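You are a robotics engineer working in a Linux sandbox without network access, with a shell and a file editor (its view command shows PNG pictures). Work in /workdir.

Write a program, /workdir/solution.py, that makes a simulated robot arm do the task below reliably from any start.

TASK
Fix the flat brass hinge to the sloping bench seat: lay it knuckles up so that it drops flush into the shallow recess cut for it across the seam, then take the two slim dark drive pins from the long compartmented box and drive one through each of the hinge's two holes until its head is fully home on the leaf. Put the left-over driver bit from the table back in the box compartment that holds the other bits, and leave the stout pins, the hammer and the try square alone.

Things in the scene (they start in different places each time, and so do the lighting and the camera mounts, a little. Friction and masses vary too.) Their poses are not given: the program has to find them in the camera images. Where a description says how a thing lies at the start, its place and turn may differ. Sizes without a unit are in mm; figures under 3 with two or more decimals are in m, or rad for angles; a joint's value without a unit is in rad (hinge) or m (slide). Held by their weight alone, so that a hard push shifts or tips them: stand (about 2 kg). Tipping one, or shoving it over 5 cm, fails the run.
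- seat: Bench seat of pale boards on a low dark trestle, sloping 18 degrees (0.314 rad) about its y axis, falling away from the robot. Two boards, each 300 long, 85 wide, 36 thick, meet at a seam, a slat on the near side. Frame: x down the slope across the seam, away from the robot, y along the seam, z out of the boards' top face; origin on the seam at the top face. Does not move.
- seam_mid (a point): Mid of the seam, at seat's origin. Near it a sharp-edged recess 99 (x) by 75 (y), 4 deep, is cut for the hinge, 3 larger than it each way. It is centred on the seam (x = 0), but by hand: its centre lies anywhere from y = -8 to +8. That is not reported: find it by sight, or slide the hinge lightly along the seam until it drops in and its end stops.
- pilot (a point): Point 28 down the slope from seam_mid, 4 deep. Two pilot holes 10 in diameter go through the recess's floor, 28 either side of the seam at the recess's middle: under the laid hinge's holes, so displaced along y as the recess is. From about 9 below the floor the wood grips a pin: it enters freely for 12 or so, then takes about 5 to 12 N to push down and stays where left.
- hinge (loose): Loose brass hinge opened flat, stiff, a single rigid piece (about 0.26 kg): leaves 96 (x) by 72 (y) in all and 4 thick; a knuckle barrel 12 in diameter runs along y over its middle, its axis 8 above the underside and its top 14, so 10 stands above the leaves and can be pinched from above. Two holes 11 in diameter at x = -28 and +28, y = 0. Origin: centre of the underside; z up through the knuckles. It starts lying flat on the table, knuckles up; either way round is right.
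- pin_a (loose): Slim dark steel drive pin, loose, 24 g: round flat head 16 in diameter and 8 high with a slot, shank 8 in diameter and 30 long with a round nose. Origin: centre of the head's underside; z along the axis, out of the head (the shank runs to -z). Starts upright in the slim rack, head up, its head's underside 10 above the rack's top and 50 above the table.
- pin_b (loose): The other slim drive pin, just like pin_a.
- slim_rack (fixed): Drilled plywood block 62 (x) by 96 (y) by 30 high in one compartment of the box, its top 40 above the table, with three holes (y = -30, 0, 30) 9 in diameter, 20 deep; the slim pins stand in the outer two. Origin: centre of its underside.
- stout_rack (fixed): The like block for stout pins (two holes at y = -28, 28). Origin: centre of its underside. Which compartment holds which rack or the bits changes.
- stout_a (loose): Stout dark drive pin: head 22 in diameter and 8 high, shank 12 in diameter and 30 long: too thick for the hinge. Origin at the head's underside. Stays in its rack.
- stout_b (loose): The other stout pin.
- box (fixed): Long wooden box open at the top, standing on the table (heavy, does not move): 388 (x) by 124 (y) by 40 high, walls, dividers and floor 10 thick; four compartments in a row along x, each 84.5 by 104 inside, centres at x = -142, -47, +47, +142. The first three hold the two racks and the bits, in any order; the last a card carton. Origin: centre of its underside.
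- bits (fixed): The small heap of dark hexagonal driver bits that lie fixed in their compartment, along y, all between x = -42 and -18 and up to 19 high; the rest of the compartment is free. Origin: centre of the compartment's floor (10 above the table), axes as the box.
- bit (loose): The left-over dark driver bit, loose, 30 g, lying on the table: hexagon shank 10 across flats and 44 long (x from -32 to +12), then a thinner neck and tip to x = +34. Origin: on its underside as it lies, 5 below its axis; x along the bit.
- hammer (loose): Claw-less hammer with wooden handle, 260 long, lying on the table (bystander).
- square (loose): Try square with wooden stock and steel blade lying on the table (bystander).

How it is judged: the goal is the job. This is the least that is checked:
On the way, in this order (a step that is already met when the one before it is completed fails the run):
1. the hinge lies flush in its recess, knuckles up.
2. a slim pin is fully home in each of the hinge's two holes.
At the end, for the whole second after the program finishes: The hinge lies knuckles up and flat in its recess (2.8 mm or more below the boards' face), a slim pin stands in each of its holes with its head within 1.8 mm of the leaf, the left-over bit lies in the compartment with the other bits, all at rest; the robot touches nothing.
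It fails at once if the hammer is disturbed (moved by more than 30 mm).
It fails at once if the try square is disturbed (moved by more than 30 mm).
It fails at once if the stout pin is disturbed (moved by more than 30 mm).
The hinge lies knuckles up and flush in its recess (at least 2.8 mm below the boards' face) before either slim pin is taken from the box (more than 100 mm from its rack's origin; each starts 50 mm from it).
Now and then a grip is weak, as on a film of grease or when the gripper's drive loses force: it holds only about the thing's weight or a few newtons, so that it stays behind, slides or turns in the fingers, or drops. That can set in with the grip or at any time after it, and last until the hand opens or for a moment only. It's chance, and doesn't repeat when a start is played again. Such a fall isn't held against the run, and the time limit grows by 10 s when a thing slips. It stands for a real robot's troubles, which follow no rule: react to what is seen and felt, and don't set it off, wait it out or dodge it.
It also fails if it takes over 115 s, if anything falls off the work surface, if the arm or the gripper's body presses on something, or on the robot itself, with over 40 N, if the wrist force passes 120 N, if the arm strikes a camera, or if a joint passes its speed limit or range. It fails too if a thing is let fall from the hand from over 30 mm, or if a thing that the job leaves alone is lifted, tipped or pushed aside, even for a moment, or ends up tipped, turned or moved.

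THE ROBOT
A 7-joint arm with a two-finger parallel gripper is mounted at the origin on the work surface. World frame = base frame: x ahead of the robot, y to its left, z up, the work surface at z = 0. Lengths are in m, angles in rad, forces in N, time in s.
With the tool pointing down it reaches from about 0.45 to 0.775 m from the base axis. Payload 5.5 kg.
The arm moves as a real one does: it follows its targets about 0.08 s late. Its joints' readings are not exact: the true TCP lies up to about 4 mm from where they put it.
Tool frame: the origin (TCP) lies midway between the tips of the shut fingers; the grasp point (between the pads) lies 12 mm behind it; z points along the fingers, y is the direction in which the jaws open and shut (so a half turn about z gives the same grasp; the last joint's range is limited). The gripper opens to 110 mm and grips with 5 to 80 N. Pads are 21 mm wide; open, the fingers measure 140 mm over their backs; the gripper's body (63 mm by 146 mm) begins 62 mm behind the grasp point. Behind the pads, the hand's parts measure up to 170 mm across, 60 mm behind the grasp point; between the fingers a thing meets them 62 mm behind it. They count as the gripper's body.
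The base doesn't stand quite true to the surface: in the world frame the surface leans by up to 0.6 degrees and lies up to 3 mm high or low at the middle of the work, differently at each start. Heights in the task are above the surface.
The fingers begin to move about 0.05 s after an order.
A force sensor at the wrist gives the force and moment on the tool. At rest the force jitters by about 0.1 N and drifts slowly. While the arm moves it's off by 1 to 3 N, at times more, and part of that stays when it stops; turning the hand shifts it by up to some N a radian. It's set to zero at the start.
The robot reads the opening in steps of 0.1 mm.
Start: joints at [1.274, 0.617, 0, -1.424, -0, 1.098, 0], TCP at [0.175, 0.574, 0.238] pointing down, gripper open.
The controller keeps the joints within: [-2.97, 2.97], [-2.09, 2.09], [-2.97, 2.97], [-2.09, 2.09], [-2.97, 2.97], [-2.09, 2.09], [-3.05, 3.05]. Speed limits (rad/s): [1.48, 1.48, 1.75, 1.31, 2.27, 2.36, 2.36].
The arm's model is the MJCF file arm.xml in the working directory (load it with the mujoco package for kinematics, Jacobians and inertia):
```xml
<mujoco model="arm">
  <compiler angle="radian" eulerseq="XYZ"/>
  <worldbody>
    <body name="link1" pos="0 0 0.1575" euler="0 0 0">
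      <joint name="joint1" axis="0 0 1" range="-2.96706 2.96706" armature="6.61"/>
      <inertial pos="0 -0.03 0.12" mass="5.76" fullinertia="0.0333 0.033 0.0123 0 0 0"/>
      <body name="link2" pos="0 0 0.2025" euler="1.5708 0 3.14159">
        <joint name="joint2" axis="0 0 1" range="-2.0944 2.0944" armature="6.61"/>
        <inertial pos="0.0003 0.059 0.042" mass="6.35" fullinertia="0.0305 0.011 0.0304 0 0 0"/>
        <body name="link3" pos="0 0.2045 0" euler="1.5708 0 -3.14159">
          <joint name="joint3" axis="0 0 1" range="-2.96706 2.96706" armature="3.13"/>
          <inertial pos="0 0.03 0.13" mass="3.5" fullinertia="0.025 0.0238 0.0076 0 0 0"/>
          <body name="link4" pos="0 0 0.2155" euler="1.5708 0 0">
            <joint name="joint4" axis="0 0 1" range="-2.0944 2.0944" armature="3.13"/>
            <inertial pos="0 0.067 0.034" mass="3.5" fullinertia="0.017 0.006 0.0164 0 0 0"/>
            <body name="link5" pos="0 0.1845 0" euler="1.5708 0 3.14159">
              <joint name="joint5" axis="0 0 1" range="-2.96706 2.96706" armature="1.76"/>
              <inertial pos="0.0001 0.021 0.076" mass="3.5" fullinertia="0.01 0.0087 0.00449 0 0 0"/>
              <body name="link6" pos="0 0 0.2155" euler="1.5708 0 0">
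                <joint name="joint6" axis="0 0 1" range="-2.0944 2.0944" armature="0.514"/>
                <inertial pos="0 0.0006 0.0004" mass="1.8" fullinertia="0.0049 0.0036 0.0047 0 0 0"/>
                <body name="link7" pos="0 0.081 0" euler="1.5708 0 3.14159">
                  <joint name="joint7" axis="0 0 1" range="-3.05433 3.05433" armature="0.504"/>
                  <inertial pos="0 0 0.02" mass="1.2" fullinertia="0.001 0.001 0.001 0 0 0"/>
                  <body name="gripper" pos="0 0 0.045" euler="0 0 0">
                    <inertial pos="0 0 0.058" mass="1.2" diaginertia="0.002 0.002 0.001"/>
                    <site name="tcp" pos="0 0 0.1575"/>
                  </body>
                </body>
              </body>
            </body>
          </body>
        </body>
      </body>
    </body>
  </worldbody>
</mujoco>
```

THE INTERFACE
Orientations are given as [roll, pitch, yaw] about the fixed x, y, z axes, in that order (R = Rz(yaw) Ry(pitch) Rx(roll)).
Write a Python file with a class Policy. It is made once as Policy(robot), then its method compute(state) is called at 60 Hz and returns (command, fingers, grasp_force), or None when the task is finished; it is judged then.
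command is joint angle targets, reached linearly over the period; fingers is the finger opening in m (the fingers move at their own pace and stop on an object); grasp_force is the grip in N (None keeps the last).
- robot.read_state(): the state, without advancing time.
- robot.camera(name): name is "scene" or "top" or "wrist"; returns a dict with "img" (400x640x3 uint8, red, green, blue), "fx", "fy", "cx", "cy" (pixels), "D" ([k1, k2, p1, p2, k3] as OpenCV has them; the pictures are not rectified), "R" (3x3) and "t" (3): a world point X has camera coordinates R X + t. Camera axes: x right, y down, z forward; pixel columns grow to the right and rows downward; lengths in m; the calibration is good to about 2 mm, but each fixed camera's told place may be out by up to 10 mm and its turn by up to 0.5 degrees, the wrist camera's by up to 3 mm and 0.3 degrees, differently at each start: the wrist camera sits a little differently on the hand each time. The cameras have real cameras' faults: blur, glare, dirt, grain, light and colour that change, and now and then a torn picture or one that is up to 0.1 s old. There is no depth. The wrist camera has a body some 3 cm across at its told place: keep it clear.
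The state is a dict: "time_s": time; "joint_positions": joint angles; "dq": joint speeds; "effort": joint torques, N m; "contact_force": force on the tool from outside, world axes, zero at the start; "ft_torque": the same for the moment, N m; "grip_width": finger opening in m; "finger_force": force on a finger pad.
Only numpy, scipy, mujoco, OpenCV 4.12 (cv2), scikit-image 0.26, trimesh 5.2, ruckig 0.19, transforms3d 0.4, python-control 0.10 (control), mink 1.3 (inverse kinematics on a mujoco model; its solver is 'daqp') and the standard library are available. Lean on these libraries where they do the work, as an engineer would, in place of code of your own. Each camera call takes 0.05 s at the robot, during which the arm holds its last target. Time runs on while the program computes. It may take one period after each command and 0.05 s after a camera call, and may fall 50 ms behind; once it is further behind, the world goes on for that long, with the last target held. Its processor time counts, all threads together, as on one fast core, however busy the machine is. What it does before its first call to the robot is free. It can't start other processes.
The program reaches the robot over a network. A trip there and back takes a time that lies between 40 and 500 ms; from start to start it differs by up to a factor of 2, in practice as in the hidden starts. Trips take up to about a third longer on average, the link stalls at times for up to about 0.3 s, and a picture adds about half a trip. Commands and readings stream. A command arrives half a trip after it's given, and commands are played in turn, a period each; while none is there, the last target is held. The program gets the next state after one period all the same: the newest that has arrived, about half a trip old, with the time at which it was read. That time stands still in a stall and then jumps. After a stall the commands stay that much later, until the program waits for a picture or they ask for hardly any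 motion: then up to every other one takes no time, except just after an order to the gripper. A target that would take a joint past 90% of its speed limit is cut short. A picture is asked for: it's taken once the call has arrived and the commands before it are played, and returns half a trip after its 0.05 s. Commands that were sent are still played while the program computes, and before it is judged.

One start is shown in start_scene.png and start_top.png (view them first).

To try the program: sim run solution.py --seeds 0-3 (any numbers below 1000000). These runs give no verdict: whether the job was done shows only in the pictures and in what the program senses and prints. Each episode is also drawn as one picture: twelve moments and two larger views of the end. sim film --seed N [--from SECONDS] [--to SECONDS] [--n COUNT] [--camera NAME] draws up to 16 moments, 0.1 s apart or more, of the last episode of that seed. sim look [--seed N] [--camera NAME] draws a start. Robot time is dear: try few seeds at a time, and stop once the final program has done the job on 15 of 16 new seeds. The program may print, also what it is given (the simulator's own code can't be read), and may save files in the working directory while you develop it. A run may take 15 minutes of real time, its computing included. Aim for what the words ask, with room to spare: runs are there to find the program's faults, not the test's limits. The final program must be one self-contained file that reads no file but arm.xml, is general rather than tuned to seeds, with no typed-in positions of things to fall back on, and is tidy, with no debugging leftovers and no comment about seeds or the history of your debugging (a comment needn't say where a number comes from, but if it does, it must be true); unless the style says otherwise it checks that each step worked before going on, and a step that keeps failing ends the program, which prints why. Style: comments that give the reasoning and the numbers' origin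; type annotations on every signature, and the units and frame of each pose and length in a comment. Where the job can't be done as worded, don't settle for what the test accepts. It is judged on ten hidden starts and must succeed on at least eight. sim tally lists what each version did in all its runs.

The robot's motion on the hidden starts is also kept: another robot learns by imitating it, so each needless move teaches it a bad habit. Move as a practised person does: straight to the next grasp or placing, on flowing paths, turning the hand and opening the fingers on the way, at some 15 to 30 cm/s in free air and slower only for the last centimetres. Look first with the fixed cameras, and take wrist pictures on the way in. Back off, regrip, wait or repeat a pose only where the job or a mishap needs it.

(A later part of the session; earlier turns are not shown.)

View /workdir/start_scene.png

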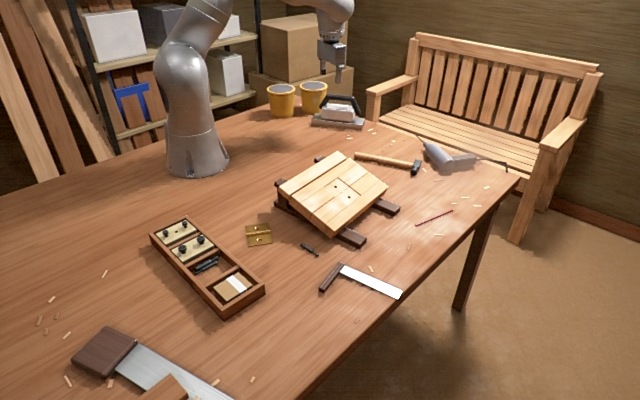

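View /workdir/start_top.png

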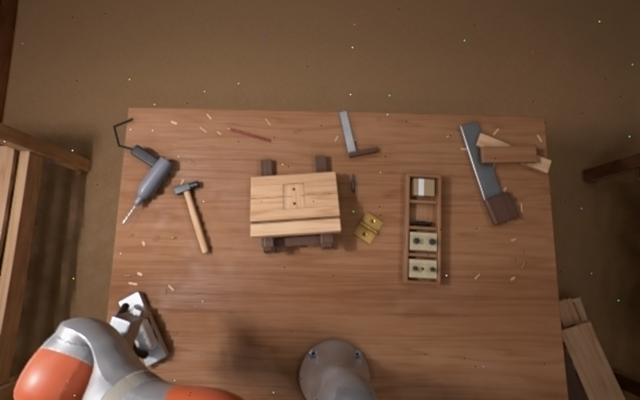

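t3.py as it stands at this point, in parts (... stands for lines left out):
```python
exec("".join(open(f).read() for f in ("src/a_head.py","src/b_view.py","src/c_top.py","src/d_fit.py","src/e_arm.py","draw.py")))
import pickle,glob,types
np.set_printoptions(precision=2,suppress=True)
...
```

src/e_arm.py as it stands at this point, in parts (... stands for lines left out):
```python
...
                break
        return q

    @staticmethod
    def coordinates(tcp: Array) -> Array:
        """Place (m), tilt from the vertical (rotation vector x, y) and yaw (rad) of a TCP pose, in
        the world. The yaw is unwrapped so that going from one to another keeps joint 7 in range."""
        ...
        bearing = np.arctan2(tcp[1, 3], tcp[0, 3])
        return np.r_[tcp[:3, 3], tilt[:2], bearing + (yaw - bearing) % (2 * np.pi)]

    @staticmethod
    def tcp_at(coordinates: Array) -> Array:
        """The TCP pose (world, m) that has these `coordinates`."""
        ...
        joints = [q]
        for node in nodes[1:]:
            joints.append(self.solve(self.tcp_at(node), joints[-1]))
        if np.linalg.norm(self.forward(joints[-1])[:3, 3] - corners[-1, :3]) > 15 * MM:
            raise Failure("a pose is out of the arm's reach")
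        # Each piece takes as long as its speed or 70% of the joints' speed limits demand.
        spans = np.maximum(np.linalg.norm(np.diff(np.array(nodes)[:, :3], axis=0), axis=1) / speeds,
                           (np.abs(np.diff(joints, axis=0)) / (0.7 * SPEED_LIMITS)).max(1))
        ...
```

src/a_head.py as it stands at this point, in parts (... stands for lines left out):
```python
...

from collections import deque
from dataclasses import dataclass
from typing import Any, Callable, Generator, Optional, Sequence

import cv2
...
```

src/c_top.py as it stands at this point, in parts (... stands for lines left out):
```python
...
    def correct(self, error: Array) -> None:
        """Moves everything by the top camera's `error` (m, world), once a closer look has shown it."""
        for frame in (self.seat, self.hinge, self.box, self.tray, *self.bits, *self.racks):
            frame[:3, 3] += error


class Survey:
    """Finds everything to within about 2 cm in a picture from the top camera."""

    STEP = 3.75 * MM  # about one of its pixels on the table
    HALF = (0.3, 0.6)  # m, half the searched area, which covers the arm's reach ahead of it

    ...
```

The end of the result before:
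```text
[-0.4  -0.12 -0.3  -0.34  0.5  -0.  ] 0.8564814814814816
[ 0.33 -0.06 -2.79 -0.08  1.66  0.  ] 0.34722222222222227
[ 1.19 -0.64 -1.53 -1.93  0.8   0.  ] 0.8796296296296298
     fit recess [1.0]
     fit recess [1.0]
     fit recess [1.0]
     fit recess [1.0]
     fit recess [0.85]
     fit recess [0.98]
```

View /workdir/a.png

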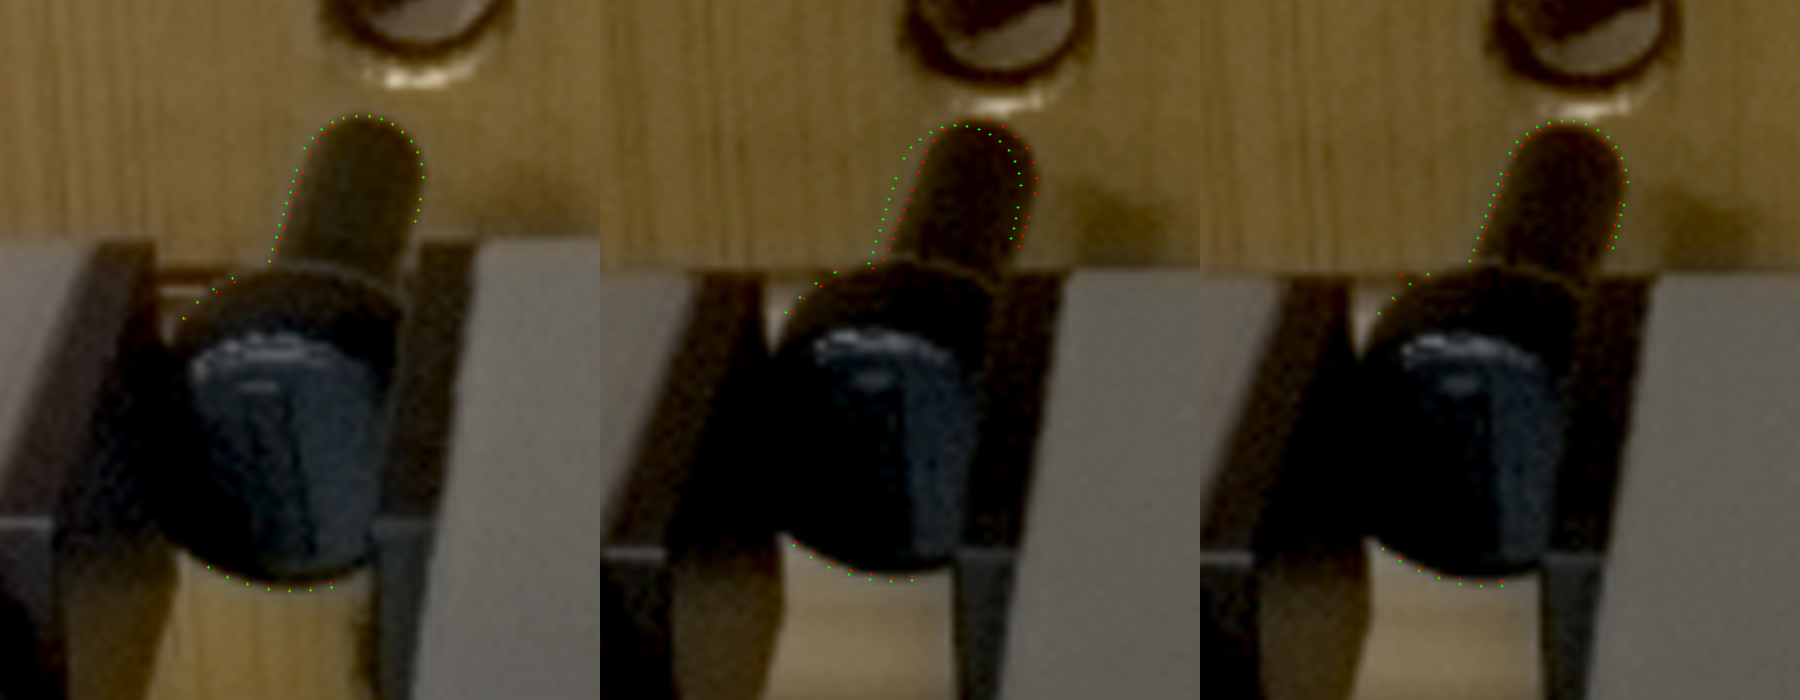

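```bash
cd /workdir; python - <<'E'
def sub(f,a,b):
    s=open(f).read(); assert a in s,(f,a); open(f,'w').write(s.replace(a,b))
f='src/d_fit.py'
sub(f,"(0.6, 0.15, 1.5, 0.4, 2, 0)","(0.5, 0.3, 1.5, 1.5, 1.5, 0)")
sub(f,"(2, 0.3, 2, 0.5, 6, 0)) for swing in np.radians(np.arange(-40, 41, 10))], 0.6)","(2, 0.5, 2, 2, 6, 0)) for swing in np.radians(np.arange(-30, 31, 10))], 0.7)")
sub(f,'''    @staticmethod
    def pads(''','''    def leaning_hinge(self, view: WristView, guess: Array) -> Optional[Array]:
        """A fallen hinge near `guess` that has come to rest with an edge up on something."""
        fits = []
        for lean, way in product(np.radians([15, 35]), np.radians(np.arange(0, 360, 45))):
            plane = guess @ pose((0, 0, 0.042 * np.sin(lean)), way, lean)
            fits.append(self.refine(view, "hinge", self.near(view, "hinge", plane)[0], 12.0))
        return accepted(fits, 0.6)

    def fallen(self, view: WristView, name: str, surfaces: Sequence[Surface], ruled_out: Sequence[Array]) -> Optional[Array]:
        """The likeliest place of a thing anywhere in a picture from high up, on any of the surfaces and
        not at a world pose already `ruled_out`. It needs a closer look."""
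        fits = []
        for plane, covers in surfaces:
            def allowed(plan: Plan) -> Array:
                """The cells on this surface that are still in question."""
                return np.all([covers(plan), *(plan.outside(p, (0.02, 0.02)) for p in ruled_out)], 0)

            centre = apply(inverse(plane), view.tcp[:3, 3]) * (1, 1, 0)
            fits += [self.refine(view, name, start, 4.0)
                     for start in self.rough(view, name, plane @ pose(centre), self.WIDE, allowed, 3)]
        return accepted(fits, 0.35 if name == "hinge" else 0.6) if fits else None

    @staticmethod
    def pads(''')
sub(f,'''        for _ in range(count):
            place, _ =''','''        while len(found) < count and cells.any():
            place, _ =''')
sub(f,'''on its x-y plane."""
        return self.rough(view, name, guess, self.NEAR, lambda plan: ~plan.outside(guess, (within, within)), count)''','''on its x-y plane."""
        found = self.rough(view, name, guess, self.NEAR, lambda plan: ~plan.outside(guess, (within, within)), count)
        return found or [guess]''')
sub(f,'''    def full_rack(''','''    @staticmethod
    def laid_hinge(view: WristView, guess: Array) -> Optional[Array]:
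        """The hinge lying in its recess."""
        return accepted([view.fit(hinge_outline(view.eye(guess)), guess, (1.5, 1.5, 0.7, 0, 0, 1), 6.0)], 0.5)

    def full_rack(''')
sub(f,"Fit = tuple","Surface = tuple[Array, Callable[[Plan], Array]]  # a plane (world pose) and which cells of a plan it covers\nFit = tuple")
sub('src/a_head.py',"from typing","from itertools import product\nfrom typing")
f='src/e_arm.py'
sub(f,'''        if np.linalg.norm(self.forward(joints[-1])[:3, 3] - corners[-1, :3]) > 15 * MM:
            raise Failure("a pose is out of the arm's reach")
''','''        if not np.allclose(self.forward(joints[-1]), legs[-1][0], atol=0.01):
            raise Failure("a pose is out of the arm's reach")
''')
s=open(f).read(); i=s.index("    @staticmethod\n    def reaches"); j=s.index("    def path(")
open(f,'w').write(s[:i]+'''    def reaches(self, tcp: Array, q: Array) -> bool:
        """Whether the arm can go from `q` (rad) to a TCP pose (world, m) and have some range left."""
        for node in np.linspace(self.coordinates(self.forward(q)), self.coordinates(tcp), 5)[1:]:
            q = self.solve(self.tcp_at(node), q)
        spare = self.config.model.jnt_range[:, 1] - np.abs(q)
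        return bool(np.allclose(self.forward(q), tcp, atol=1e-3) and spare.min() > 0.08 and q[3] < -0.3)

'''+s[j:])
E
cat > src/f_hand.py <<'E'
class Bench:
    """What stands on the table, for keeping the hand clear of it."""

    def __init__(self, layout: Layout) -> None:
        self.layout = layout
        self.marks: list[Array] = []  # points of the table's surface (world, m) seen from close up

    def table(self, xy: Array) -> float:
        """Height (m) of the table at a world x, y (m): a plane through the marks, held near to level."""
        marks = np.array(self.marks)
        # A mark is good to some 0.7 mm and the lean is about 0.005 rad, hence the weight of 0.14 m.
        rows = np.vstack([np.c_[np.ones(len(marks)), marks[:, :2] - xy], 0.14 * np.eye(3)[1:]])
        return float(np.linalg.lstsq(rows, np.r_[marks[:, 2], 0, 0], rcond=None)[0][0])

    def at_height(self, frame: Array, height: float) -> Array:
        """`frame` (world pose) moved up or down to `height` (m) above the table."""
        return shifted(frame, (0, 0, self.table(frame[:2, 3]) + height - frame[2, 3]))

    def surfaces(self, near: Array) -> list[Surface]:
        """Where a thing that fell near a world point (m) can lie: table, seat, top of the box, tray."""
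        seat, box, tray = self.layout.seat, self.layout.box, self.layout.tray
        boards = seat @ pose((-0.027, 0, 0))  # with the slat
        return [(self.at_height(pose(near), 0.0),
                 lambda plan: plan.outside(box, (0.194, 0.062)) & plan.outside(boards @ pose(pitch=-SLOPE), (0.105, 0.15))),
                (boards, lambda plan: ~plan.outside(boards, (0.112, 0.15))),
                (box, lambda plan: ~plan.outside(box, (0.194, 0.062)) & plan.outside(tray, (0.042, 0.052))),
                (tray @ pose((0, 0, -0.03)), lambda plan: ~plan.outside(tray @ pose((0.014, 0, 0)), (0.028, 0.052)))]

    def floor(self, point: Array) -> float:
        """Lowest height (m) at which the TCP may travel at a world point (m). The fingers and what
        they hold reach 60 mm sideways and 35 down; the body and camera 110 sideways, but 74 higher up."""
        height = 0.06
        seat, box = self.layout.seat, self.layout.box
        x, y, _ = apply(inverse(seat @ pose(pitch=-SLOPE)), point)
        for margin, over in ((0.065, 0.065), (0.115, -0.02)):
            if -0.19 - margin < x < 0.085 + margin and abs(y) < 0.15 + margin:
                height = max(height, seat[2, 3] - np.clip(x, -0.135, 0.08) * np.tan(SLOPE) + over)
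        x, y, _ = apply(inverse(box), point)
        if abs(x) < 0.25 and abs(y) < 0.12:
            height = max(height, box[2, 3] + 0.075)  # the pins' heads stand 18 mm above the rim
        return height

    def obstacles(self) -> Array:
        """World points (m) along the outer edges of the seat, the box and the stout pins. The sizes of
        the slat and the trestle are read off the pictures."""
        layout = self.layout
        level = layout.seat @ pose(pitch=-SLOPE)
        parts = [(layout.seat @ pose((-0.027, 0, 0)), rectangle(112, 150, z)) for z in (0, -36)]
        parts += [(level @ pose((-0.025, 0, 0)), rectangle(165, 122, -55)),  # the trestle's feet
                  (level @ pose((-0.17, 0, 0)), rectangle(20, 122, 15)),  # its posts
                  (layout.box, rectangle(194, 62, 0)), (layout.tray, rectangle(42, 52, 0))]
        parts += [(layout.racks[1], arc((0, y, 18), 11)) for y in (-28, 28)]
        return np.vstack([apply(frame, outline[:, :3]) for frame, outline in parts])

    @staticmethod
    def gaps(obstacles: Array, tcp: Array, opening: float) -> tuple[float, float]:
        """Least gaps (m) from world points (m) to the hand, and to its camera's line of sight, as it
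        comes down its own axis to `tcp` (world pose) with the fingers `opening` (m) apart."""
        x, y, z = apply(inverse(tcp), obstacles).T / MM
        half = opening / 2 / MM
        # Centre x, y, half sizes x, y and lowest z (mm, tool frame): fingers, body, wrist, camera, sight.
        parts = [(0, 0, 11, half + 15, 0), (0, 0, 32, max(73, half + 30), -72), (0, 0, 65, 65, -150),
                 (-82, -20, 23, 23, -114), (-60, -15, 20, 20, -60)]
        gaps = [np.max([abs(x - cx) - hx, abs(y - cy) - hy, z - low], 0).min() * MM for cx, cy, hx, hy, low in parts]
        return min(gaps[:-1]), gaps[-1]


class Slipped(Exception):
    """The fingers have closed on nothing: what they held has gone."""

    def __init__(self, where: Array) -> None:
        super().__init__()
        self.where = where  # the TCP's place (world, m) when that showed


class Hand:
    """The robot's basic moves. Each is a Script, so that the job reads from top to bottom."""

    def __init__(self, robot: Any, arm: Arm) -> None:
        self.robot, self.arm = robot, arm
        self.state = robot.read_state()
        self.q = np.array(self.state["joint_positions"], float)  # rad, the last target given
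        self.opening, self.grip = 0.11, 40.0  # m, N
        self.held_width = 0.0  # m; closing to less than this means that the load has gone
        self.mount_error = np.zeros(3)  # m, tool frame
        self.forces = deque([np.zeros(3)], maxlen=5)  # N, world: the latest readings
        self.zero = np.zeros(3)  # N, world: the reading at rest when the last picture was taken

    def sense(self, state: dict) -> None:
        """Takes in the newest state; in a stall of the link the same one comes again."""
        if state["time_s"] > self.state["time_s"]:
            self.forces.append(np.array(state["contact_force"]))
            self.state = state

    @property
    def target(self) -> Array:
        """World pose that the TCP was last sent to."""
        return self.arm.forward(self.q)

    @property
    def tcp(self) -> Array:
        """World pose of the TCP as last reported, some 0.3 s behind the target."""
        return self.arm.forward(np.array(self.state["joint_positions"]))

    def command(self) -> Command:
        """The present targets."""
        return self.q.copy(), self.opening, self.grip

    def wait(self, seconds: float) -> Script:
        """Holds still."""
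        for _ in range(round(seconds / DT)):
            yield self.command()

    def watch_load(self, ahead: Array) -> Script:
        """If the load has gone, brakes along the joint targets `ahead` (rad) and raises Slipped."""
        if self.state["grip_width"] < self.held_width:
            self.held_width, where = 0.0, self.tcp[:3, 3]
            for at in np.cumsum(np.linspace(1, 0, 14)):
                self.q = np.array([np.interp(at, np.arange(len(ahead)), joint) for joint in ahead.T])
                yield self.command()
            print(f"At {self.state['time_s']:.1f} s the load slipped from the fingers.")
            raise Slipped(where)

    def move(self, legs: Sequence[Leg], blend: float = 0.07) -> Script:
        """Flows through the legs in free air, rounding their corners over `blend` (m)."""
        path = self.arm.path(self.q, legs, blend)
        for i, self.q in enumerate(path):
            yield self.command()
            yield from self.watch_load(path[i:])

    def feel(self, legs: Sequence[Leg], limit: float, up: Array) -> Script:
        """Follows the legs until pushed back by `limit` (N) along the world direction `up`. Returns
        the TCP's world pose when that happened, and eases off to it; None if nothing was met."""
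        path = self.arm.path(self.q, legs, 0.01)
        for i in range(len(path) + 60):  # readings lag: go on listening until the arm has arrived
            self.q = path[min(i, len(path) - 1)]
            yield self.command()
            yield from self.watch_load(self.q[None])
            if (np.median(self.forces, 0) - self.zero) @ up > limit:  # the median ignores jolts
                met = self.tcp
                for self.q in np.linspace(self.q, self.state["joint_positions"], 7)[1:]:
                    yield self.command()
                return met
            # The arm yields by about 1 mm to 20 N, so under load it stops short; its speed tells.
            if i >= len(path) + 18 and np.abs(self.state["dq"]).max() < 0.012:
                break
        return None

    def close(self, grip: float, width: float) -> Script:
        """Grips with `grip` (N) a thing `width` (m) across."""
        self.opening, self.grip, self.held_width = 0.0, grip, 0.55 * width
        yield from self.wait(0.3)

    def release(self, opening: float) -> Script:
        """Opens the fingers to `opening` (m) and gives them time to let go."""
        self.opening, self.held_width = opening, 0.0
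        yield from self.wait(0.15)

    def look(self) -> Script:
        """Returns a wrist picture, once the arm's lag and a picture's possible age have passed. The
        arm is then at rest, so this is also when the force sensor is zeroed."""
        yield from self.wait(0.13)
        shot = self.robot.camera("wrist")
        self.sense(self.robot.read_state())
        self.zero = np.array(self.state["contact_force"])
        self.forces.extend([self.zero] * 5)
        yield from self.watch_load(self.q[None])
        view = WristView(shot, self.tcp, self.state["grip_width"], self.mount_error)
        VIEWS.append(view) #DBG
        return view

    def find(self, finder: Callable[[WristView], Optional[Array]], tries: int = 2) -> Script:
        """Returns the world pose that `finder` makes of a wrist picture, taking another if one is
        spoilt; None if none shows the thing."""
        for _ in range(tries):
            found = finder((yield from self.look()))
            if found is not None:
                return found
        return None


E
cat > src/g_job.py <<'E'
def above(tcp: Array, height: float) -> Array:
    """A TCP pose (world) drawn back along the tool by `height` (m)."""
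    return tcp @ pose((0, 0, -height))


def apart(point: Array, frame: Array) -> float:
    """Distance (m) of a world point (m) from the z axis of `frame` (world pose)."""
    return float(np.linalg.norm(apply(inverse(frame), point)[:2]))


@dataclass
class Grasp:
    """A way to take hold of a thing."""
    hold: Array  # the TCP's pose in the thing's frame (m)
    width: float  # m, the thing between the pads
    opening: float  # m, the fingers on the way in
    grip: float  # N
    cost: float = 0.0  # how much worse than the plain grasp it is, in radians of needless turning


def pinches(place: Sequence[float], turn: float, width: float, opening: float, grip: float,
            cost: float = 0.0) -> list[Grasp]:
    """Grasps from above with the pads' lowest corner level with `place` (m, the thing's frame) and the
    tool's x at `turn` (rad) or opposite; upright, or leaning in the pads' plane to pass an obstacle."""
    return [Grasp(pose(np.add(place, (0, 0, 10.5 * MM * abs(np.sin(lean)))), turn + flip, lean) @ DOWN,
                  width, opening, grip, cost + 4 * abs(lean))
            for flip in (0, np.pi) for lean in np.radians([0, -8, 8, -16, 16, -24, 24])]


def slanted_pin_grasp(slant: float, flip: bool) -> Grasp:
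    """A fallen pin's head taken with the tool `slant` (rad) off the pin's axis, so that one slant gets
    it off the table and the opposite one stands it in the hole. The head sits 4 mm up the pads and
    5 mm towards their lower corner, which then just clears the table."""
    hold = pose((0, 0, 4 * MM), pitch=-slant) @ pose((-5 * MM, 0, -4 * MM), 0.0 if flip else np.pi) @ DOWN
    return Grasp(hold, 16 * MM, 26 * MM, 50.0, 2 * slant + flip)


GRASPS = {
    # The knuckles are pinched with the finger tips 1.2 mm above the leaves, 2.8 below the barrel's axis.
    "hinge": pinches((0, 0, 5.2 * MM), np.pi / 2, 12 * MM, 26 * MM, 60.0),
    # The bit is taken across its shank, or end to end where the seat leaves the hand no room for that.
    "bit": (pinches((-4 * MM, 0, 2 * MM), 0.0, 10 * MM, 24 * MM, 40.0)
            + pinches((MM, 0, 1.5 * MM), np.pi / 2, 66 * MM, 78 * MM, 30.0, 2.5)),
    # With the camera on the other side (flip), more than 45 degrees would bring it down on the seat.
    "pin": [slanted_pin_grasp(np.radians(slant), flip) for slant, flip in ((45, False), (55, False), (65, False), (45, True))],
}
# A standing pin is held by the top 5.7 mm of its head, so that it can be driven home without a regrip.
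PIN_GRASP = Grasp(pose((0, 0, 2.3 * MM), np.pi) @ DOWN, 16 * MM, 28 * MM, 45.0)
HOME_FORCE = 17.0  # N: more than the 12 that the wood's grip takes, so only a solid stop gives it
ATTEMPTS = 4


class Policy:
    """The job, step by step. Poses are in the world frame and lengths in m unless it says otherwise."""

    def __init__(self, robot: Any) -> None:
        self.survey, self.close_up, self.arm = Survey(), CloseUp(), Arm()
        self.hand = Hand(robot, self.arm)
        self.layout = self.bench = None  # set by find_layout
        self.recess = np.eye(4)  # its centre on the boards' face; set by find_recess
        self.stock: Optional[list[Array]] = None  # the slim pins still in their rack, once it is sighted
        self.script = self.job()

    def compute(self, state: dict) -> Optional[Command]:
        """The next command, or None when the job is done or has to be given up."""
        self.hand.sense(state)
        try:
            return next(self.script, None)
        except Failure as why:
            print(f"Giving up: {why}.")
            return None

    def job(self) -> Script:
        """Hinge, both pins, bit."""
        self.find_layout()
        yield from self.find_recess()
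        yield from self.fit_hinge()
        # The lower hole first: its pin then is not behind the second one when that is sighted.
        for hole_x in (28 * MM, -28 * MM):
            yield from self.fit_pin(self.recess @ pose((hole_x, 0, 0)))
        yield from self.stow_bit()
        print("Done: hinge laid, both pins home, bit put away.")

    # ---- getting about

    def backed_off(self, tcp: Array, least: float, slack: float = 0.0) -> Array:
        """`tcp` drawn back by `least`, or further until it is no more than `slack` below travelling height."""
        while above(tcp, least)[2, 3] < self.bench.floor(above(tcp, least)[:3, 3]) - slack and least < 0.3:
            least += 0.01
        return above(tcp, least)

    def route(self, goal: Array, rise: float = 0.0, drop: float = 0.0) -> list[Leg]:
        """Legs to the TCP pose `goal` over the seat and box, leaving straight back along the tool for
        at least `rise` and arriving straight along it for at least `drop`."""
        start = self.hand.target
        first, last = self.backed_off(start, rise), self.backed_off(goal, drop)
        if apart(start[:3, 3], goal) < 0.02 and not rise and np.allclose(start[:3, 2], goal[:3, 2], atol=0.1):
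            return [(goal, CRUISE)]  # already in line with it
        line = np.linspace(Arm.coordinates(first), Arm.coordinates(last), 21)[1:-1]
        lack = np.maximum([self.bench.floor(node[:3]) - node[2] for node in line], 0)
        corners = [first, last, goal]
        if lack.max() > 0:
            top = line[round(np.average(np.arange(len(line)), weights=lack ** 2))]
            corners.insert(1, shifted(Arm.tcp_at(top), (0, 0, 1.3 * lack.max())))
        # A gentle start keeps the way out straight for the 20 mm that a pin stands in its rack.
        legs = [(above(start, 0.02), 0.11)] if rise else []
        for previous, corner in zip([start, *corners], corners):
            if not np.allclose(corner, previous, atol=1e-4):
                legs.append((corner, CRUISE))
        return legs

    def choose(self, thing: Array, grasps: Sequence[Grasp], heading: float) -> Grasp:
        """The plainest grasp of `thing` that is within reach, keeps the hand 10 mm clear and the
        camera's view free, and has the tool's x near to `heading` (rad)."""
        obstacles = np.vstack([self.bench.obstacles(),
                               *(apply(pin, arc((0, 0, 8), 8)[:, :3]) for pin in self.stock or [])])

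        def cost(grasp: Grasp) -> float:
            """In radians of needless turning, or what is as bad."""
            tcp = thing @ grasp.hold
            room, view = Bench.gaps(obstacles, tcp, grasp.opening)
            turning = abs(Arm.coordinates(tcp)[5] - heading)
            return grasp.cost + 0.5 * turning + max(0.0, 10 - room / MM) + 0.1 * max(0.0, -view / MM)

        for grasp in sorted(grasps, key=cost):
            tcp = thing @ grasp.hold
            if all(self.arm.reaches(goal, self.hand.q) for goal in (tcp, above(tcp, 0.09))):
                log("grasp", round(grasp.cost, 2), grasp.width, np.array(Bench.gaps(obstacles, tcp, grasp.opening)) * 1000) #DBG
                return grasp
        raise Failure("a thing lies out of the arm's reach")

    def take(self, thing: Array, grasp: Grasp, lead: Sequence[Leg] = (), wary: bool = False) -> Script:
        """Comes down on `thing`, after the `lead` legs if there are any, and grips it. If `wary`, as
        after a fall, it checks for room first and feels its way over the last centimetre."""
        hand, tcp = self.hand, thing @ grasp.hold
        hand.opening = grasp.opening
        # The hand is in line with the thing by half way down.
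        lead = lead or [(above(tcp, max(0.03, 0.55 * np.linalg.norm((hand.target - tcp)[:3, 3]))), 0.2)]
        if wary:
            if Bench.gaps(self.bench.obstacles(), tcp, grasp.opening)[0] < 0:
                raise Failure("what fell lies where the hand has no room")
            yield from hand.feel([*lead, (above(tcp, 0.012), CAREFUL), (tcp, 0.015)], 12.0, -tcp[:3, 2])
        else:
            yield from hand.move([*lead, (above(tcp, 0.018), 0.2), (tcp, CAREFUL)], 0.04)
        yield from hand.close(grasp.grip, grasp.width)

    # ---- looking

    def find_layout(self) -> None:
        """Looks with the fixed cameras while the arm is still out of their way."""
        for _ in range(ATTEMPTS):
            layout = self.survey.layout(*(View(self.hand.robot.camera(name)) for name in ("top", "scene")))
            if layout is not None:
                self.layout, self.bench = layout, Bench(layout)
                return
        raise Failure("the top camera does not show the seat, the box and the hinge")

    def find_recess(self) -> Script:
        """On the way to the hinge, sights the empty recess with the hand turned as it will lay it, so
        that the errors of arm and camera cancel. The pads, dark against the pale boards, show how the
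        camera sits on the hand."""
        hand, seat = self.hand, self.layout.seat
        hand.opening = 90 * MM
        yield from hand.move(self.route(seat @ pose((-0.012, 0, 0.075), np.pi / 2) @ DOWN))
        for attempt in range(ATTEMPTS):
            view = yield from hand.look()
            pads, support = self.close_up.pads(view)
            error = -apply(inverse(view.tcp), pads[:3, 3])
            recess = self.close_up.recess(WristView(view.shot, view.tcp, view.opening, error), seat)
            if recess is not None and support > 0.85 - 0.1 * attempt:
                log("mount", error * 1000, round(support, 2), "recess", recess[:3, 3] * 1000) #DBG
                hand.mount_error, self.recess = error, recess
                self.bench.marks.append(recess[:3, 3] - (0, 0, SEAT_HEIGHT))
                return
        raise Failure("the wrist camera does not show the finger pads and the pilot holes")

    def sight(self, name: str, guess: Array, heading: float, fallen: bool, rise: float = 0.0) -> Script:
        """Goes to where the way down to a loose thing begins and returns its pose, or None."""
        def finder(view: WristView) -> Optional[Array]:
            """The thing in one picture."""
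            found = self.close_up.loose(view, name, guess, 4.0 if fallen else 0.0)
            if found is None and fallen and name == "hinge":
                return self.close_up.leaning_hinge(view, guess)
            return found

        thing = guess @ LYING_PIN if name == "pin" else guess
        grasp = self.choose(thing, GRASPS[name], heading)
        self.hand.opening = grasp.opening
        yield from self.hand.move(self.route(self.backed_off(thing @ grasp.hold, 0.09, 0.03), rise))
        found = yield from self.hand.find(finder)
        log("sight", name, None if found is None else (vec(found), vec(inverse(guess) @ found))) #DBG
        return found

    def recover(self, name: str, near: Array, heading: float) -> Script:
        """Returns the pose of a thing that fell near a world point. Looks from high up, first there
        and then further out and further in, and goes closer to each likely find."""
        hand, ruled_out = self.hand, []
        outward = np.r_[near[:2], 0] / np.linalg.norm(near[:2])
        for step in (0.0, 0.17, -0.17):
            radius = np.clip(np.linalg.norm(near[:2]) + step - 0.02, 0.42, 0.72)
            lookout = pose(radius * outward + (0, 0, 0.23), np.pi + np.arctan2(near[1], near[0])) @ DOWN
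            yield from hand.move(self.route(lookout))
            view = yield from hand.look()
            for _ in range(2):
                guess = self.close_up.fallen(view, name, self.bench.surfaces(near), ruled_out)
                log("fallen", None if guess is None else vec(guess)) #DBG
                if guess is None:
                    break
                if name == "bit" and self.in_tray(guess):
                    return guess
                found = yield from self.sight(name, guess, heading, True)
                if found is not None:
                    return found
                ruled_out.append(guess)
        raise Failure(f"the {name} is nowhere to be seen")

    def retrieve(self, name: str, taken_from: Array, lost_at: Array, heading: float) -> Script:
        """Returns the pose of a loose thing that slipped at a world point; it may just have stayed behind."""
        found = None
        if apart(lost_at, taken_from) < 0.03:
            found = yield from self.sight(name, taken_from, heading, True)
        return found if found is not None else (yield from self.recover(name, lost_at, heading))

    # ---- the hinge

    def fit_hinge(self) -> Script:
        """Lays the hinge in the recess."""
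        heading = Arm.coordinates(self.recess @ pose(yaw=np.pi / 2) @ DOWN)[5]
        guess = self.bench.at_height(self.layout.hinge, 0.0)
        hinge = yield from self.sight("hinge", guess, heading, False)
        if hinge is None:
            hinge = yield from self.recover("hinge", guess[:3, 3], heading)
        # Now that the top camera's error is known, the rest of what it saw can be put right.
        self.bench.marks.append(hinge[:3, 3].copy())
        self.layout.correct((hinge - self.layout.hinge)[:3, 3])
        along = apply(inverse(self.recess), self.layout.seat[:3, 3])[1]
        self.layout.seat = self.recess @ pose((0, np.clip(along, -8 * MM, 8 * MM), 0))

        for attempt in range(ATTEMPTS):
            grasp = self.choose(hinge, GRASPS["hinge"], heading)
            try:
                yield from self.take(hinge, grasp, wary=attempt > 0)
                if (yield from self.lay_hinge(grasp)):
                    return
                print("The hinge does not lie flush; laying it again.")
                hinge = yield from self.retrieve("hinge", self.recess, self.recess[:3, 3], heading)
            except Slipped as slip:
                hinge = yield from self.retrieve("hinge", hinge, slip.where, heading)
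            if self.flush(hinge, 1.8 * MM):  # it has dropped in by itself
                return
        raise Failure("the hinge will not go into its recess")

    def flush(self, hinge: Array, tolerance: float) -> bool:
        """Whether the hinge lies within the recess with no corner more than `tolerance` off its floor.
        Caught on the rim, a corner is 4 mm up."""
        corners = apply(inverse(self.recess) @ hinge, [(x, y, 0) for x in (-0.048, 0.048) for y in (-0.036, 0.036)])
        log("flush", vec(inverse(self.recess) @ hinge), corners[:, 2].max() * 1000 + 4) #DBG
        return bool((np.abs(corners[:, :2]) < (0.0515, 0.0395)).all() and corners[:, 2].max() < tolerance - 4 * MM)

    def lay_hinge(self, grasp: Grasp) -> Script:
        """Carries the hinge over, lowers it and lets go. Returns whether it then lies flush."""
        hand, up = self.hand, self.recess[:3, 2]
        laid = self.recess @ pose((0, 0, -4 * MM), np.pi / 2 - np.copysign(np.pi / 2, yaw_of(grasp.hold)))
        hover = shifted(laid @ grasp.hold, 0.03 * up)
        if apart(hand.target[:3, 3], laid) < 0.02:  # only being laid again
            yield from hand.move([(hover, CAREFUL)])
        else:
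            yield from hand.move(self.route(hover, 0.04, 0.015))
        expected = hover @ inverse(grasp.hold)
        held = yield from hand.find(lambda view: self.close_up.hinge_at_hand(view, expected))
        log("held hinge", None if held is None else vec(inverse(expected) @ held)) #DBG
        tcp = laid @ inverse(expected if held is None else held) @ hover
        met = yield from hand.feel([(shifted(tcp, 0.014 * up), CAREFUL), (shifted(tcp, 0.006 * up), CAREFUL),
                                    (shifted(tcp, -0.6 * MM * up), 0.012)], 7.0, up)
        log("met", None if met is None else (met - tcp)[:3, 3] @ up * 1000) #DBG
        bottomed = held is not None and (met is None or (met - tcp)[:3, 3] @ up < 1.5 * MM)
        yield from hand.release(grasp.opening)
        hinge = yield from hand.find(lambda view: self.close_up.hinge_at_hand(view, laid))
        # Having felt the floor, the picture need only rule out a corner on the rim.
        return hinge is not None and self.flush(hinge, (3.0 if bottomed else 2.0) * MM)

    # ---- the pins

    def fit_pin(self, home: Array) -> Script:
        """Takes a slim pin and drives it in until it has the pose `home`."""
        hand = self.hand
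        hand.opening = PIN_GRASP.opening
        if self.stock is None:
            yield from self.find_rack()
            lead = []
        else:
            lead = self.route(above(self.stock[0] @ PIN_GRASP.hold, 0.06), 0.03)
        pin, grasp = self.stock.pop(0), PIN_GRASP
        for _ in range(ATTEMPTS):
            try:
                yield from self.take(pin, grasp, lead, wary=grasp is not PIN_GRASP)
                if (yield from self.drive_pin(home, grasp)):
                    return
                where = home[:3, 3]
            except Slipped as slip:
                where = slip.where
            if apart(where, home) < 0.03 and (yield from self.press_pin(home)):
                return
            pin, grasp = yield from self.regain_pin(pin, grasp, where)
            lead = []
        raise Failure("a pin keeps getting away")

    def find_rack(self) -> Script:
        """Sights the slim pins on the way in to the first of them."""
        layout = self.layout
        for _ in layout.racks:
            guess = self.bench.at_height(layout.racks[0], 0.04)
            yield from self.hand.move(self.route(above(guess @ RACK_PINS[0] @ PIN_GRASP.hold, 0.065), 0.03))
            rack = yield from self.hand.find(lambda view: self.close_up.full_rack(view, guess))
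            if rack is not None:
                self.bench.marks.append(rack[:3, 3] - (0, 0, 0.04))
                log("rack", vec(inverse(guess) @ rack), np.array(self.bench.marks)[:, 2] * 1000) #DBG
                self.stock = [rack @ pin for pin in RACK_PINS]
                layout.fix_box(rack)
                return
            layout.racks.reverse()
        raise Failure("neither rack shows two slim pins")

    def regain_pin(self, pin: Array, grasp: Grasp, where: Array) -> Script:
        """Returns the pose of the pin that was taken at `pin` with `grasp` and lost at a world point,
        and how to take it now."""
        hand = self.hand
        heading = Arm.coordinates(hand.target)[5]
        if grasp is not PIN_GRASP:
            under = yield from self.retrieve("pin", pin @ inverse(LYING_PIN), where, heading)
        else:
            if apart(where, pin) < 0.03:  # most likely it has stayed in the rack
                hand.opening = grasp.opening
                yield from hand.move(self.route(above(pin @ grasp.hold, 0.065)))
                standing = yield from hand.find(lambda view: self.close_up.standing_pin(view, pin))
                if standing is not None:
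                    return standing, grasp
            under = yield from self.recover("pin", where, heading)
        pin = under @ LYING_PIN
        return pin, self.choose(pin, GRASPS["pin"], Arm.coordinates(hand.target)[5])

    def push(self, tcp: Array, up: Array, start: float, speed: float, spare: float) -> Script:
        """Pushes down the world direction `up` to where a stop is due at `tcp`: briskly to `start`
        short of it, then at `speed` (m/s), then slowly, and at most `spare` beyond. Returns how far
        short of `tcp` it met a solid stop, or None."""
        def at(height: float) -> Array:
            """`tcp` raised by `height`."""
            return shifted(tcp, height * up)

        # The stop is felt some 0.3 s late; not aiming far past it is what keeps the force down.
        met = yield from self.hand.feel([(at(start + 0.008), CAREFUL), (at(start), CAREFUL), (at(3 * MM), speed),
                                         (at(-1.3 * MM), 0.008)], HOME_FORCE, up)
        if met is None:
            met = yield from self.hand.feel([(at(-spare), 0.005)], HOME_FORCE, up)
        log("push", None if met is None else (met - tcp)[:3, 3] @ up * 1000) #DBG
        return None if met is None else float((met - tcp)[:3, 3] @ up)

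    def drive_pin(self, home: Array, grasp: Grasp) -> Script:
        """Carries the held pin over, pushes it in and lets go. Returns whether it is surely home."""
        hand, up = self.hand, home[:3, 2]
        # The pin is round, so a slanting hand may come from whichever side it can reach.
        for turn in np.radians([0, 30, -30, 60, -60, 90, -90]):
            seated = home @ pose(yaw=turn)
            hover = shifted(seated @ grasp.hold, 0.055 * up)
            if grasp is PIN_GRASP or all(self.arm.reaches(t, hand.q) for t in (hover, seated @ grasp.hold)):
                break
        yield from hand.move(self.route(hover, 0.06, 0.015))
        expected = hover @ inverse(grasp.hold)
        for _ in range(ATTEMPTS):
            view = yield from hand.look()
            pin = self.close_up.held_pin(view, expected)
            if pin is None:
                pin = yield from hand.find(lambda again: self.close_up.held_pin(again, expected), 1)
            hold = inverse(expected if pin is None else pin) @ hover
            # Aim at the pilot hole. The hinge has 1.5 mm of play; if it seems further out than that,
            # the rest is the arm's error in this posture.
            laid = self.recess @ pose((0, 0, -4 * MM))
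            hinge = self.close_up.laid_hinge(view, laid)
            offset = np.zeros(2) if hinge is None else apply(inverse(laid), hinge[:3, 3])[:2]
            log("held pin", None if pin is None else vec(inverse(expected) @ pin), "hinge", offset * 1000) #DBG
            tcp = shifted(seated, laid[:3, :2] @ (offset - np.clip(offset, -1.3 * MM, 1.3 * MM))) @ hold
            # Height of the finger tips' lowest corner above the head's underside.
            tips = apply(hold, [(x, y, 0) for x in (-10.5 * MM, 10.5 * MM) for y in (-0.023, 0.023)])[:, 2].min()
            if tips > 0 and pin is not None:
                short = yield from self.push(tcp, up, 0.033, 0.025, max(tips, 2 * MM))
            else:  # held aslant or unseen: it is only stood in the hole, with the tips 6 mm off the leaf
                stood = shifted(tcp, (6 * MM - min(tips, 0)) * up)
                met = yield from hand.feel([(shifted(tcp, 0.042 * up), CAREFUL), (shifted(tcp, 0.035 * up), CAREFUL),
                                            (stood, 0.01)], HOME_FORCE, up)
                short = None if met is None else (met - tcp)[:3, 3] @ up
                log("stood", short) #DBG
            if short is None or short < 0.02:  # the nose is well into the pilot hole
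                yield from hand.release(grasp.width + 8 * MM)
                # A stop with the tips down on the leaf means that the pin slid up between them.
                return tips > 0 and short is not None and 0.6 * MM - tips < short < 1.2 * MM
            print("The pin has missed the hole; sighting it again.")
            yield from hand.move([(hover, CAREFUL)])
        raise Failure("a pin will not enter its hole")

    def press_pin(self, home: Array) -> Script:
        """Presses a pin that stands proud home with the shut finger tips, which need no friction.
        Returns False if no pin stands in the hole."""
        hand, up = self.hand, home[:3, 2]
        tcp = home @ pose((0, 0, 8 * MM), np.pi) @ DOWN  # on the head, once that is home
        hand.opening = PIN_GRASP.opening
        hover = above(tcp, 0.04)
        for _ in range(ATTEMPTS):
            back = [(above(hand.target, 0.03), 0.15)] if apply(inverse(home), hand.target[:3, 3])[2] < 0.03 else []
            yield from hand.move([*back, (hover, 0.2)])
            pin = yield from hand.find(lambda view: self.close_up.pin_in_hole(view, home))
            log("in hole", None if pin is None else vec(inverse(home) @ pin)) #DBG
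            if pin is None:
                return False
            print("Pressing the pin home.")
            hand.opening = 0.0
            proud = max(0.0, apply(inverse(home), pin[:3, 3])[2])
            short = yield from self.push(tcp, up, min(proud + 6 * MM, 0.028), 0.014, 2.5 * MM)
            if short is not None and short < 1.5 * MM:
                return True
            hand.opening = PIN_GRASP.opening
        raise Failure("a pin will not go fully home")

    # ---- the bit

    def in_tray(self, bit: Array) -> bool:
        """Whether a bit with this pose lies in the bits' compartment."""
        x, y, z = apply(inverse(self.layout.tray), bit[:3, 3])
        return bool(abs(x) < 0.042 and abs(y) < 0.052 and z < -0.01)

    def stow_bit(self) -> Script:
        """Puts the loose bit beside the others."""
        for guess in self.layout.bits:
            bit = yield from self.sight("bit", self.bench.at_height(guess, 0.0), np.pi, False, 0.03)
            if bit is not None:
                break
        else:
            bit = yield from self.recover("bit", self.layout.bits[0][:3, 3], np.pi)
        for attempt in range(ATTEMPTS):
            heading = Arm.coordinates(self.hand.target)[5]
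            grasp = self.choose(bit, GRASPS["bit"], heading)
            try:
                yield from self.take(bit, grasp, wary=attempt > 0)
                if (yield from self.lay_bit(grasp)):
                    return
                bit = yield from self.recover("bit", self.layout.tray[:3, 3], heading)
            except Slipped as slip:
                bit = yield from self.retrieve("bit", bit, slip.where, heading)
            if self.in_tray(bit):
                return
        raise Failure("the bit keeps getting away")

    def lay_bit(self, grasp: Grasp) -> Script:
        """Lays the held bit along the middle of the compartment's free part, 1.5 mm off its floor, and
        draws the hand out. Returns whether it is then seen there."""
        hand, up = self.hand, np.array([0.0, 0.0, 1.0])
        floor = self.bench.at_height(self.layout.tray, 0.01)
        heading = Arm.coordinates(hand.target)[5]
        spots = sorted((floor @ pose((0.012, 0, 0), turn) @ pose((-MM, 0, 0)) for turn in (np.pi / 2, -np.pi / 2)),
                       key=lambda spot: abs(Arm.coordinates(spot @ grasp.hold)[5] - heading))
        spot = spots[0] if self.arm.reaches(shifted(spots[0] @ grasp.hold, 0.1 * up), hand.q) else spots[1]
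        tcp = shifted(spot @ grasp.hold, 1.5 * MM * up)
        lead = self.route(shifted(tcp, 0.045 * up), 0.04, 0.04)
        if grasp.width < 0.02:
            yield from hand.move([*lead, (tcp, CAREFUL)])
        else:  # held end to end, the fingers have only 4 mm to spare on each side: feel past the rim
            yield from hand.move(lead)
            yield from hand.look()
            for side in (0.0, 4 * MM, -4 * MM):
                tcp = shifted(spot @ pose((side, 0, 0)) @ grasp.hold, 1.5 * MM * up)
                legs = [(shifted(tcp, 0.032 * up), CAREFUL), (shifted(tcp, 0.02 * up), 0.012), (tcp, 0.04)]
                met = yield from hand.feel(legs, 10.0, up)
                if met is None or (met - tcp)[2, 3] < 0.015:
                    break
                yield from hand.move([(shifted(tcp, 0.04 * up), CAREFUL)])
            else:
                raise Failure("the fingers do not fit into the bits' compartment")
        yield from hand.release(grasp.width + 5 * MM)
        yield from hand.move([(shifted(tcp, 0.03 * up), 0.12), (shifted(tcp, 0.09 * up), 0.2)])
        bit = yield from hand.find(lambda view: accepted([self.close_up.refine(view, "bit", spot)], 0.45))
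        log("stowed", None if bit is None else vec(inverse(spot) @ bit)) #DBG
        return bit is not None
E
python - <<'E'
def sub(f,a,b):
    s=open(f).read(); assert a in s,(f,a); open(f,'w').write(s.replace(a,b))
sub('/workdir/src/c_top.py','''            frame[:3, 3] += error
''','''            frame[:3, 3] += error

    def fix_box(self, rack: Array) -> None:
        """Moves the box and its parts so that the first rack has the world pose `rack`."""
        change = rack @ inverse(self.racks[0])
        self.box, self.tray, self.racks = change @ self.box, change @ self.tray, [change @ r for r in self.racks]
''')
E
sh build.sh; sim run dev.py --seeds 2-5 | grep -v standing_pin
```

```text
seed 2: ran (44.2 s, 0.23 s of it while the program computed)
  peaks (forces smoothed over 0.04 s; joint_speed as a share of its limit): {'wrist_N': 34.38, 'joint_speed': 0.69}
  printed:
    data/r_1799217722636.pkl
         fit recess [0.96]
    3.6 mount [-2.33  0.55 -1.45] 1.0 recess [572.   264.35  76.7 ]
    3.6 grasp 0.0 0.012 [75.9  84.29]
         fit loose [0.86]
    6.0 sight hinge (array([459.93, -76.17,  -4.94,   0.  ,   0.  , -19.55]), array([-4.36, -2.83, -1.64,  0.  ,  0.  ,  0.45]))
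    6.0 grasp 0.0 0.012 [79.2  83.85]
         fit hinge_at_hand [0.83]
    10.1 held hinge [-0.19  0.45 -0.13  1.22  0.73  0.11]
    11.6 met None
         fit hinge_at_hand [0.88]
    12.3 flush [ 1.69 -0.15 -4.78  0.22 -0.31  0.15] -0.373599376151315
         fit full_rack [0.93]
    15.6 rack [ 0.05 -0.61 -0.46  0.    0.   -0.93] [-3.3  -4.94 -5.86]
         fit held_pin [0.73, 0.73]
         fit laid_hinge [0.95]
    20.1 held pin [ 0.31 -0.02 -2.19  0.76 -0.34 -0.  ] hinge [ 2.61 -1.09]
    23.5 push -1.7557176834079435
         fit held_pin [0.9, 0.9]
         fit laid_hinge [0.78]
    31.2 held pin [-0.14 -0.12 -0.15  0.38  0.14 -0.  ] hinge [ 2.37 -1.32]
    34.4 push -0.8789969383584723
    34.5 grasp 0.0 0.01 [42.17 79.27]
         fit loose [0.86, 0.64]
    37.4 sight bit (array([ 629.68, -134.35,   -4.99,    0.  ,    0.  ,   -2.21]), array([ 1.  ,  5.57,  0.06,  0.  ,  0.  , -2.21]))
    37.4 grasp 0.0 0.01 [45.06 80.31]
         fit <lambda> [0.85]
    42.7 stowed [ 0.1   0.17  0.08  0.    0.   -0.19]
    Done: hinge laid, both pins home, bit put away.
seed 3: ran (45.69 s, 0.17 s of it while the program computed)
  peaks (forces smoothed over 0.04 s; joint_speed as a share of its limit): {'wrist_N': 28.13, 'joint_speed': 0.64}
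  printed:
    data/r_1799217722646.pkl
         fit recess [1.0]
    3.3 mount [0.04 0.24 0.46] 0.99 recess [527.14 262.55  73.19]
    3.3 grasp 0.0 0.012 [30.39 18.39]
         fit loose [0.86]
    5.6 sight hinge (array([ 552.64, -122.26,   -6.97,    0.  ,    0.  ,  -27.17]), array([-2.54,  8.73, -0.17,  0.  ,  0.  , -2.17]))
    5.6 grasp 0.0 0.012 [37.2 25.2]
         fit hinge_at_hand [0.83]
    9.7 held hinge [ 0.14 -0.08  0.64  0.34 -0.17 -0.03]
    11.1 met None
         fit hinge_at_hand [0.91]
    11.7 flush [ 1.08  0.01 -4.71  0.3  -0.31 -0.17] -0.2648430932131287
         fit full_rack [0.88]
    14.8 rack [-0.82  1.15 -0.37  0.    0.   -0.47] [-6.81 -6.97 -7.37]
         fit held_pin [0.76, 0.79]
         fit laid_hinge [0.86]
    19.1 held pin [-0.5  -0.04 -0.74  0.29 -0.16  0.  ] hinge [1.21 0.24]
    22.4 push -1.7761214848763143
         fit held_pin [0.89, 0.87]
         fit laid_hinge [0.75]
    29.6 held pin [-0.05 -0.13 -0.14 -0.12 -1.85 -0.  ] hinge [1.49 0.23]
    32.9 push None
         fit pin_in_hole [0.8, 0.8, 0.42, 0.38, 0.44]
    34.1 in hole [ 0.09  0.35 -0.38 -0.17  0.1  -0.  ]
    Pressing the pin home.
    36.5 push -1.2625582871112428
    36.5 grasp 0.0 0.01 [55.04 63.61]
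         fit loose [0.82, 0.55]
    39.0 sight bit (array([666.03, -62.44,  -6.91,   0.  ,   0.  , -26.04]), array([4.1 , 2.17, 0.05, 0.  , 0.  , 3.96]))
    39.0 grasp 0.0 0.01 [56.11 68.21]
         fit <lambda> [0.84]
    44.3 stowed [ 0.02  0.79  0.06  0.    0.   -0.18]
    Done: hinge laid, both pins home, bit put away.
seed 4: ran (26.47 s, 0.07 s of it while the program computed)
  peaks (forces smoothed over 0.04 s; joint_speed as a share of its limit): {'wrist_N': 15.49, 'joint_speed': 0.7}
  printed:
    data/r_1799217723201.pkl
         fit recess [0.96]
    3.6 mount [ 0.33  0.29 -2.86] 1.0 recess [637.24 184.93  77.05]
    3.6 grasp 0.0 0.012 [41.04 23.99]
         fit loose [0.89]
    6.0 sight hinge (array([ 491.49, -137.72,    0.27,    0.  ,    0.  ,  -19.04]), array([ 9.48, -3.43,  3.22,  0.  ,  0.  ,  0.96]))
    6.0 grasp 0.0 0.012 [41.99 25.2 ]
         fit hinge_at_hand [0.82]
    10.1 held hinge [ 0.18 -0.03  0.59  0.23  0.81  0.22]
    11.4 met -0.2232192212411639
         fit hinge_at_hand [0.86]
    12.0 flush [-0.91 -1.54 -1.   -1.86  0.56  0.25] 4.644511011164155
    The hinge does not lie flush; laying it again.
    12.0 grasp 0.0 0.012 [57.   73.91]
         fit loose [0.87]
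    13.2 sight hinge (array([638.21, 182.09,  81.39,   2.5 ,  19.02,   2.82]), array([-0.53, -2.87,  4.39,  2.25,  1.03,  0.37]))
    13.2 flush [-0.53 -2.87  4.39  2.25  1.03  0.37] 10.67014776691031
    13.2 grasp 0.0 0.012 [57.17 70.5 ]
    At 16.0 s the load slipped from the fingers.
    16.0 grasp 0.0 0.012 [57.17 70.5 ]
         fit loose [0.81]
    17.1 sight hinge (array([638.25, 181.99,  80.83,   2.15,  19.02,   2.74]), array([ 0.21, -0.12, -0.51, -0.33, -0.01, -0.08]))
    17.1 flush [-0.33 -2.97  3.88  1.92  1.03  0.29] 9.94436508227745
    17.1 grasp 0.0 0.012 [57.05 70.52]
    At 20.0 s the load slipped from the fingers.
    20.0 grasp 0.0 0.012 [57.05 70.52]
         fit loose [0.85]
    21.1 sight hinge (array([638.19, 181.96,  80.64,   1.91,  19.07,   2.61]), array([ 0.  , -0.04, -0.2 , -0.2 ,  0.05, -0.13]))
    21.1 flush [-0.33 -3.    3.68  1.72  1.08  0.16] 9.668165331166403
    21.1 grasp 0.0 0.012 [57.2  70.71]
    At 23.9 s the load slipped from the fingers.
    23.9 grasp 0.0 0.012 [57.2  70.71]
         fit loose [0.81]
    25.1 sight hinge (array([638.41, 181.62,  81.36,   1.91,  19.31,   2.62]), array([-0.04, -0.32,  0.75, -0.  ,  0.24,  0.  ]))
    25.1 flush [-0.36 -3.34  4.42  1.72  1.32  0.18] 10.61143128058358
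    Giving up: the hinge will not go into its recess.
seed 5: ran (46.5 s, 0.1 s of it while the program computed)
  peaks (forces smoothed over 0.04 s; joint_speed as a share of its limit): {'wrist_N': 33.54, 'joint_speed': 0.7}
  printed:
    data/r_1799217722373.pkl
         fit recess [1.0]
    3.7 mount [ 1.92  0.92 -2.29] 1.0 recess [623.43 173.29  75.1 ]
    3.7 grasp 0.0 0.012 [73.12 66.87]
         fit loose [0.9]
    5.9 sight hinge (array([ 512.17, -131.51,   -5.43,    0.  ,    0.  ,    0.32]), array([ 2.17, -0.26, -0.53,  0.  ,  0.  ,  0.32]))
    5.9 grasp 0.0 0.012 [72.87 67.26]
         fit hinge_at_hand [0.82]
    9.8 held hinge [-0.12  0.6  -1.01  0.55 -0.29 -0.27]
    11.2 met None
         fit hinge_at_hand [0.92]
    11.9 flush [ 1.19  0.4  -5.29  1.54 -0.06 -0.05] -0.26777266076270667
         fit full_rack [0.96]
    15.1 rack [ 2.11 -1.01 -1.28  0.    0.   -0.44] [-4.9  -5.43 -6.95]
         fit held_pin [0.97, 0.93]
         fit laid_hinge [0.85]
    19.7 held pin [-0.16 -0.04  0.07  0.62  0.   -0.  ] hinge [1.4  0.02]
    23.0 push None
         fit pin_in_hole [0.8, 0.88, 0.45, 0.3, 0.26]
    24.2 in hole [ 0.77  0.08  0.15 -0.    0.33 -0.  ]
    Pressing the pin home.
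    26.6 push -1.0123970216870881
         fit held_pin [0.76, 0.71]
         fit laid_hinge [0.6]
    33.9 held pin [ 0.35  0.06 -2.07  1.12 -0.49 -0.  ] hinge [ 0.91 -0.69]
    37.1 push -1.0134558826011788
    37.2 grasp 0.0 0.01 [35.31 23.31]
         fit loose [0.81, 0.61]
    39.9 sight bit (array([ 680.72, -178.24,   -5.59,    0.  ,    0.  ,  -45.1 ]), array([6.02, 4.48, 0.05, 0.  , 0.  , 4.9 ]))
    39.9 grasp 0.0 0.01 [35.36 23.36]
         fit <lambda> [0.89]
    45.1 stowed [-0.08  0.28  0.08  0.    0.   -0.27]
    Done: hinge laid, both pins home, bit put away.
seed 2 drawn, picture: /workdir/pics/film_18_2.png
seed 3 drawn, picture: /workdir/pics/film_18_3.png
seed 4 drawn, picture: /workdir/pics/film_18_4.png
seed 5 drawn, picture: /workdir/pics/film_18_5.png
4 run
```

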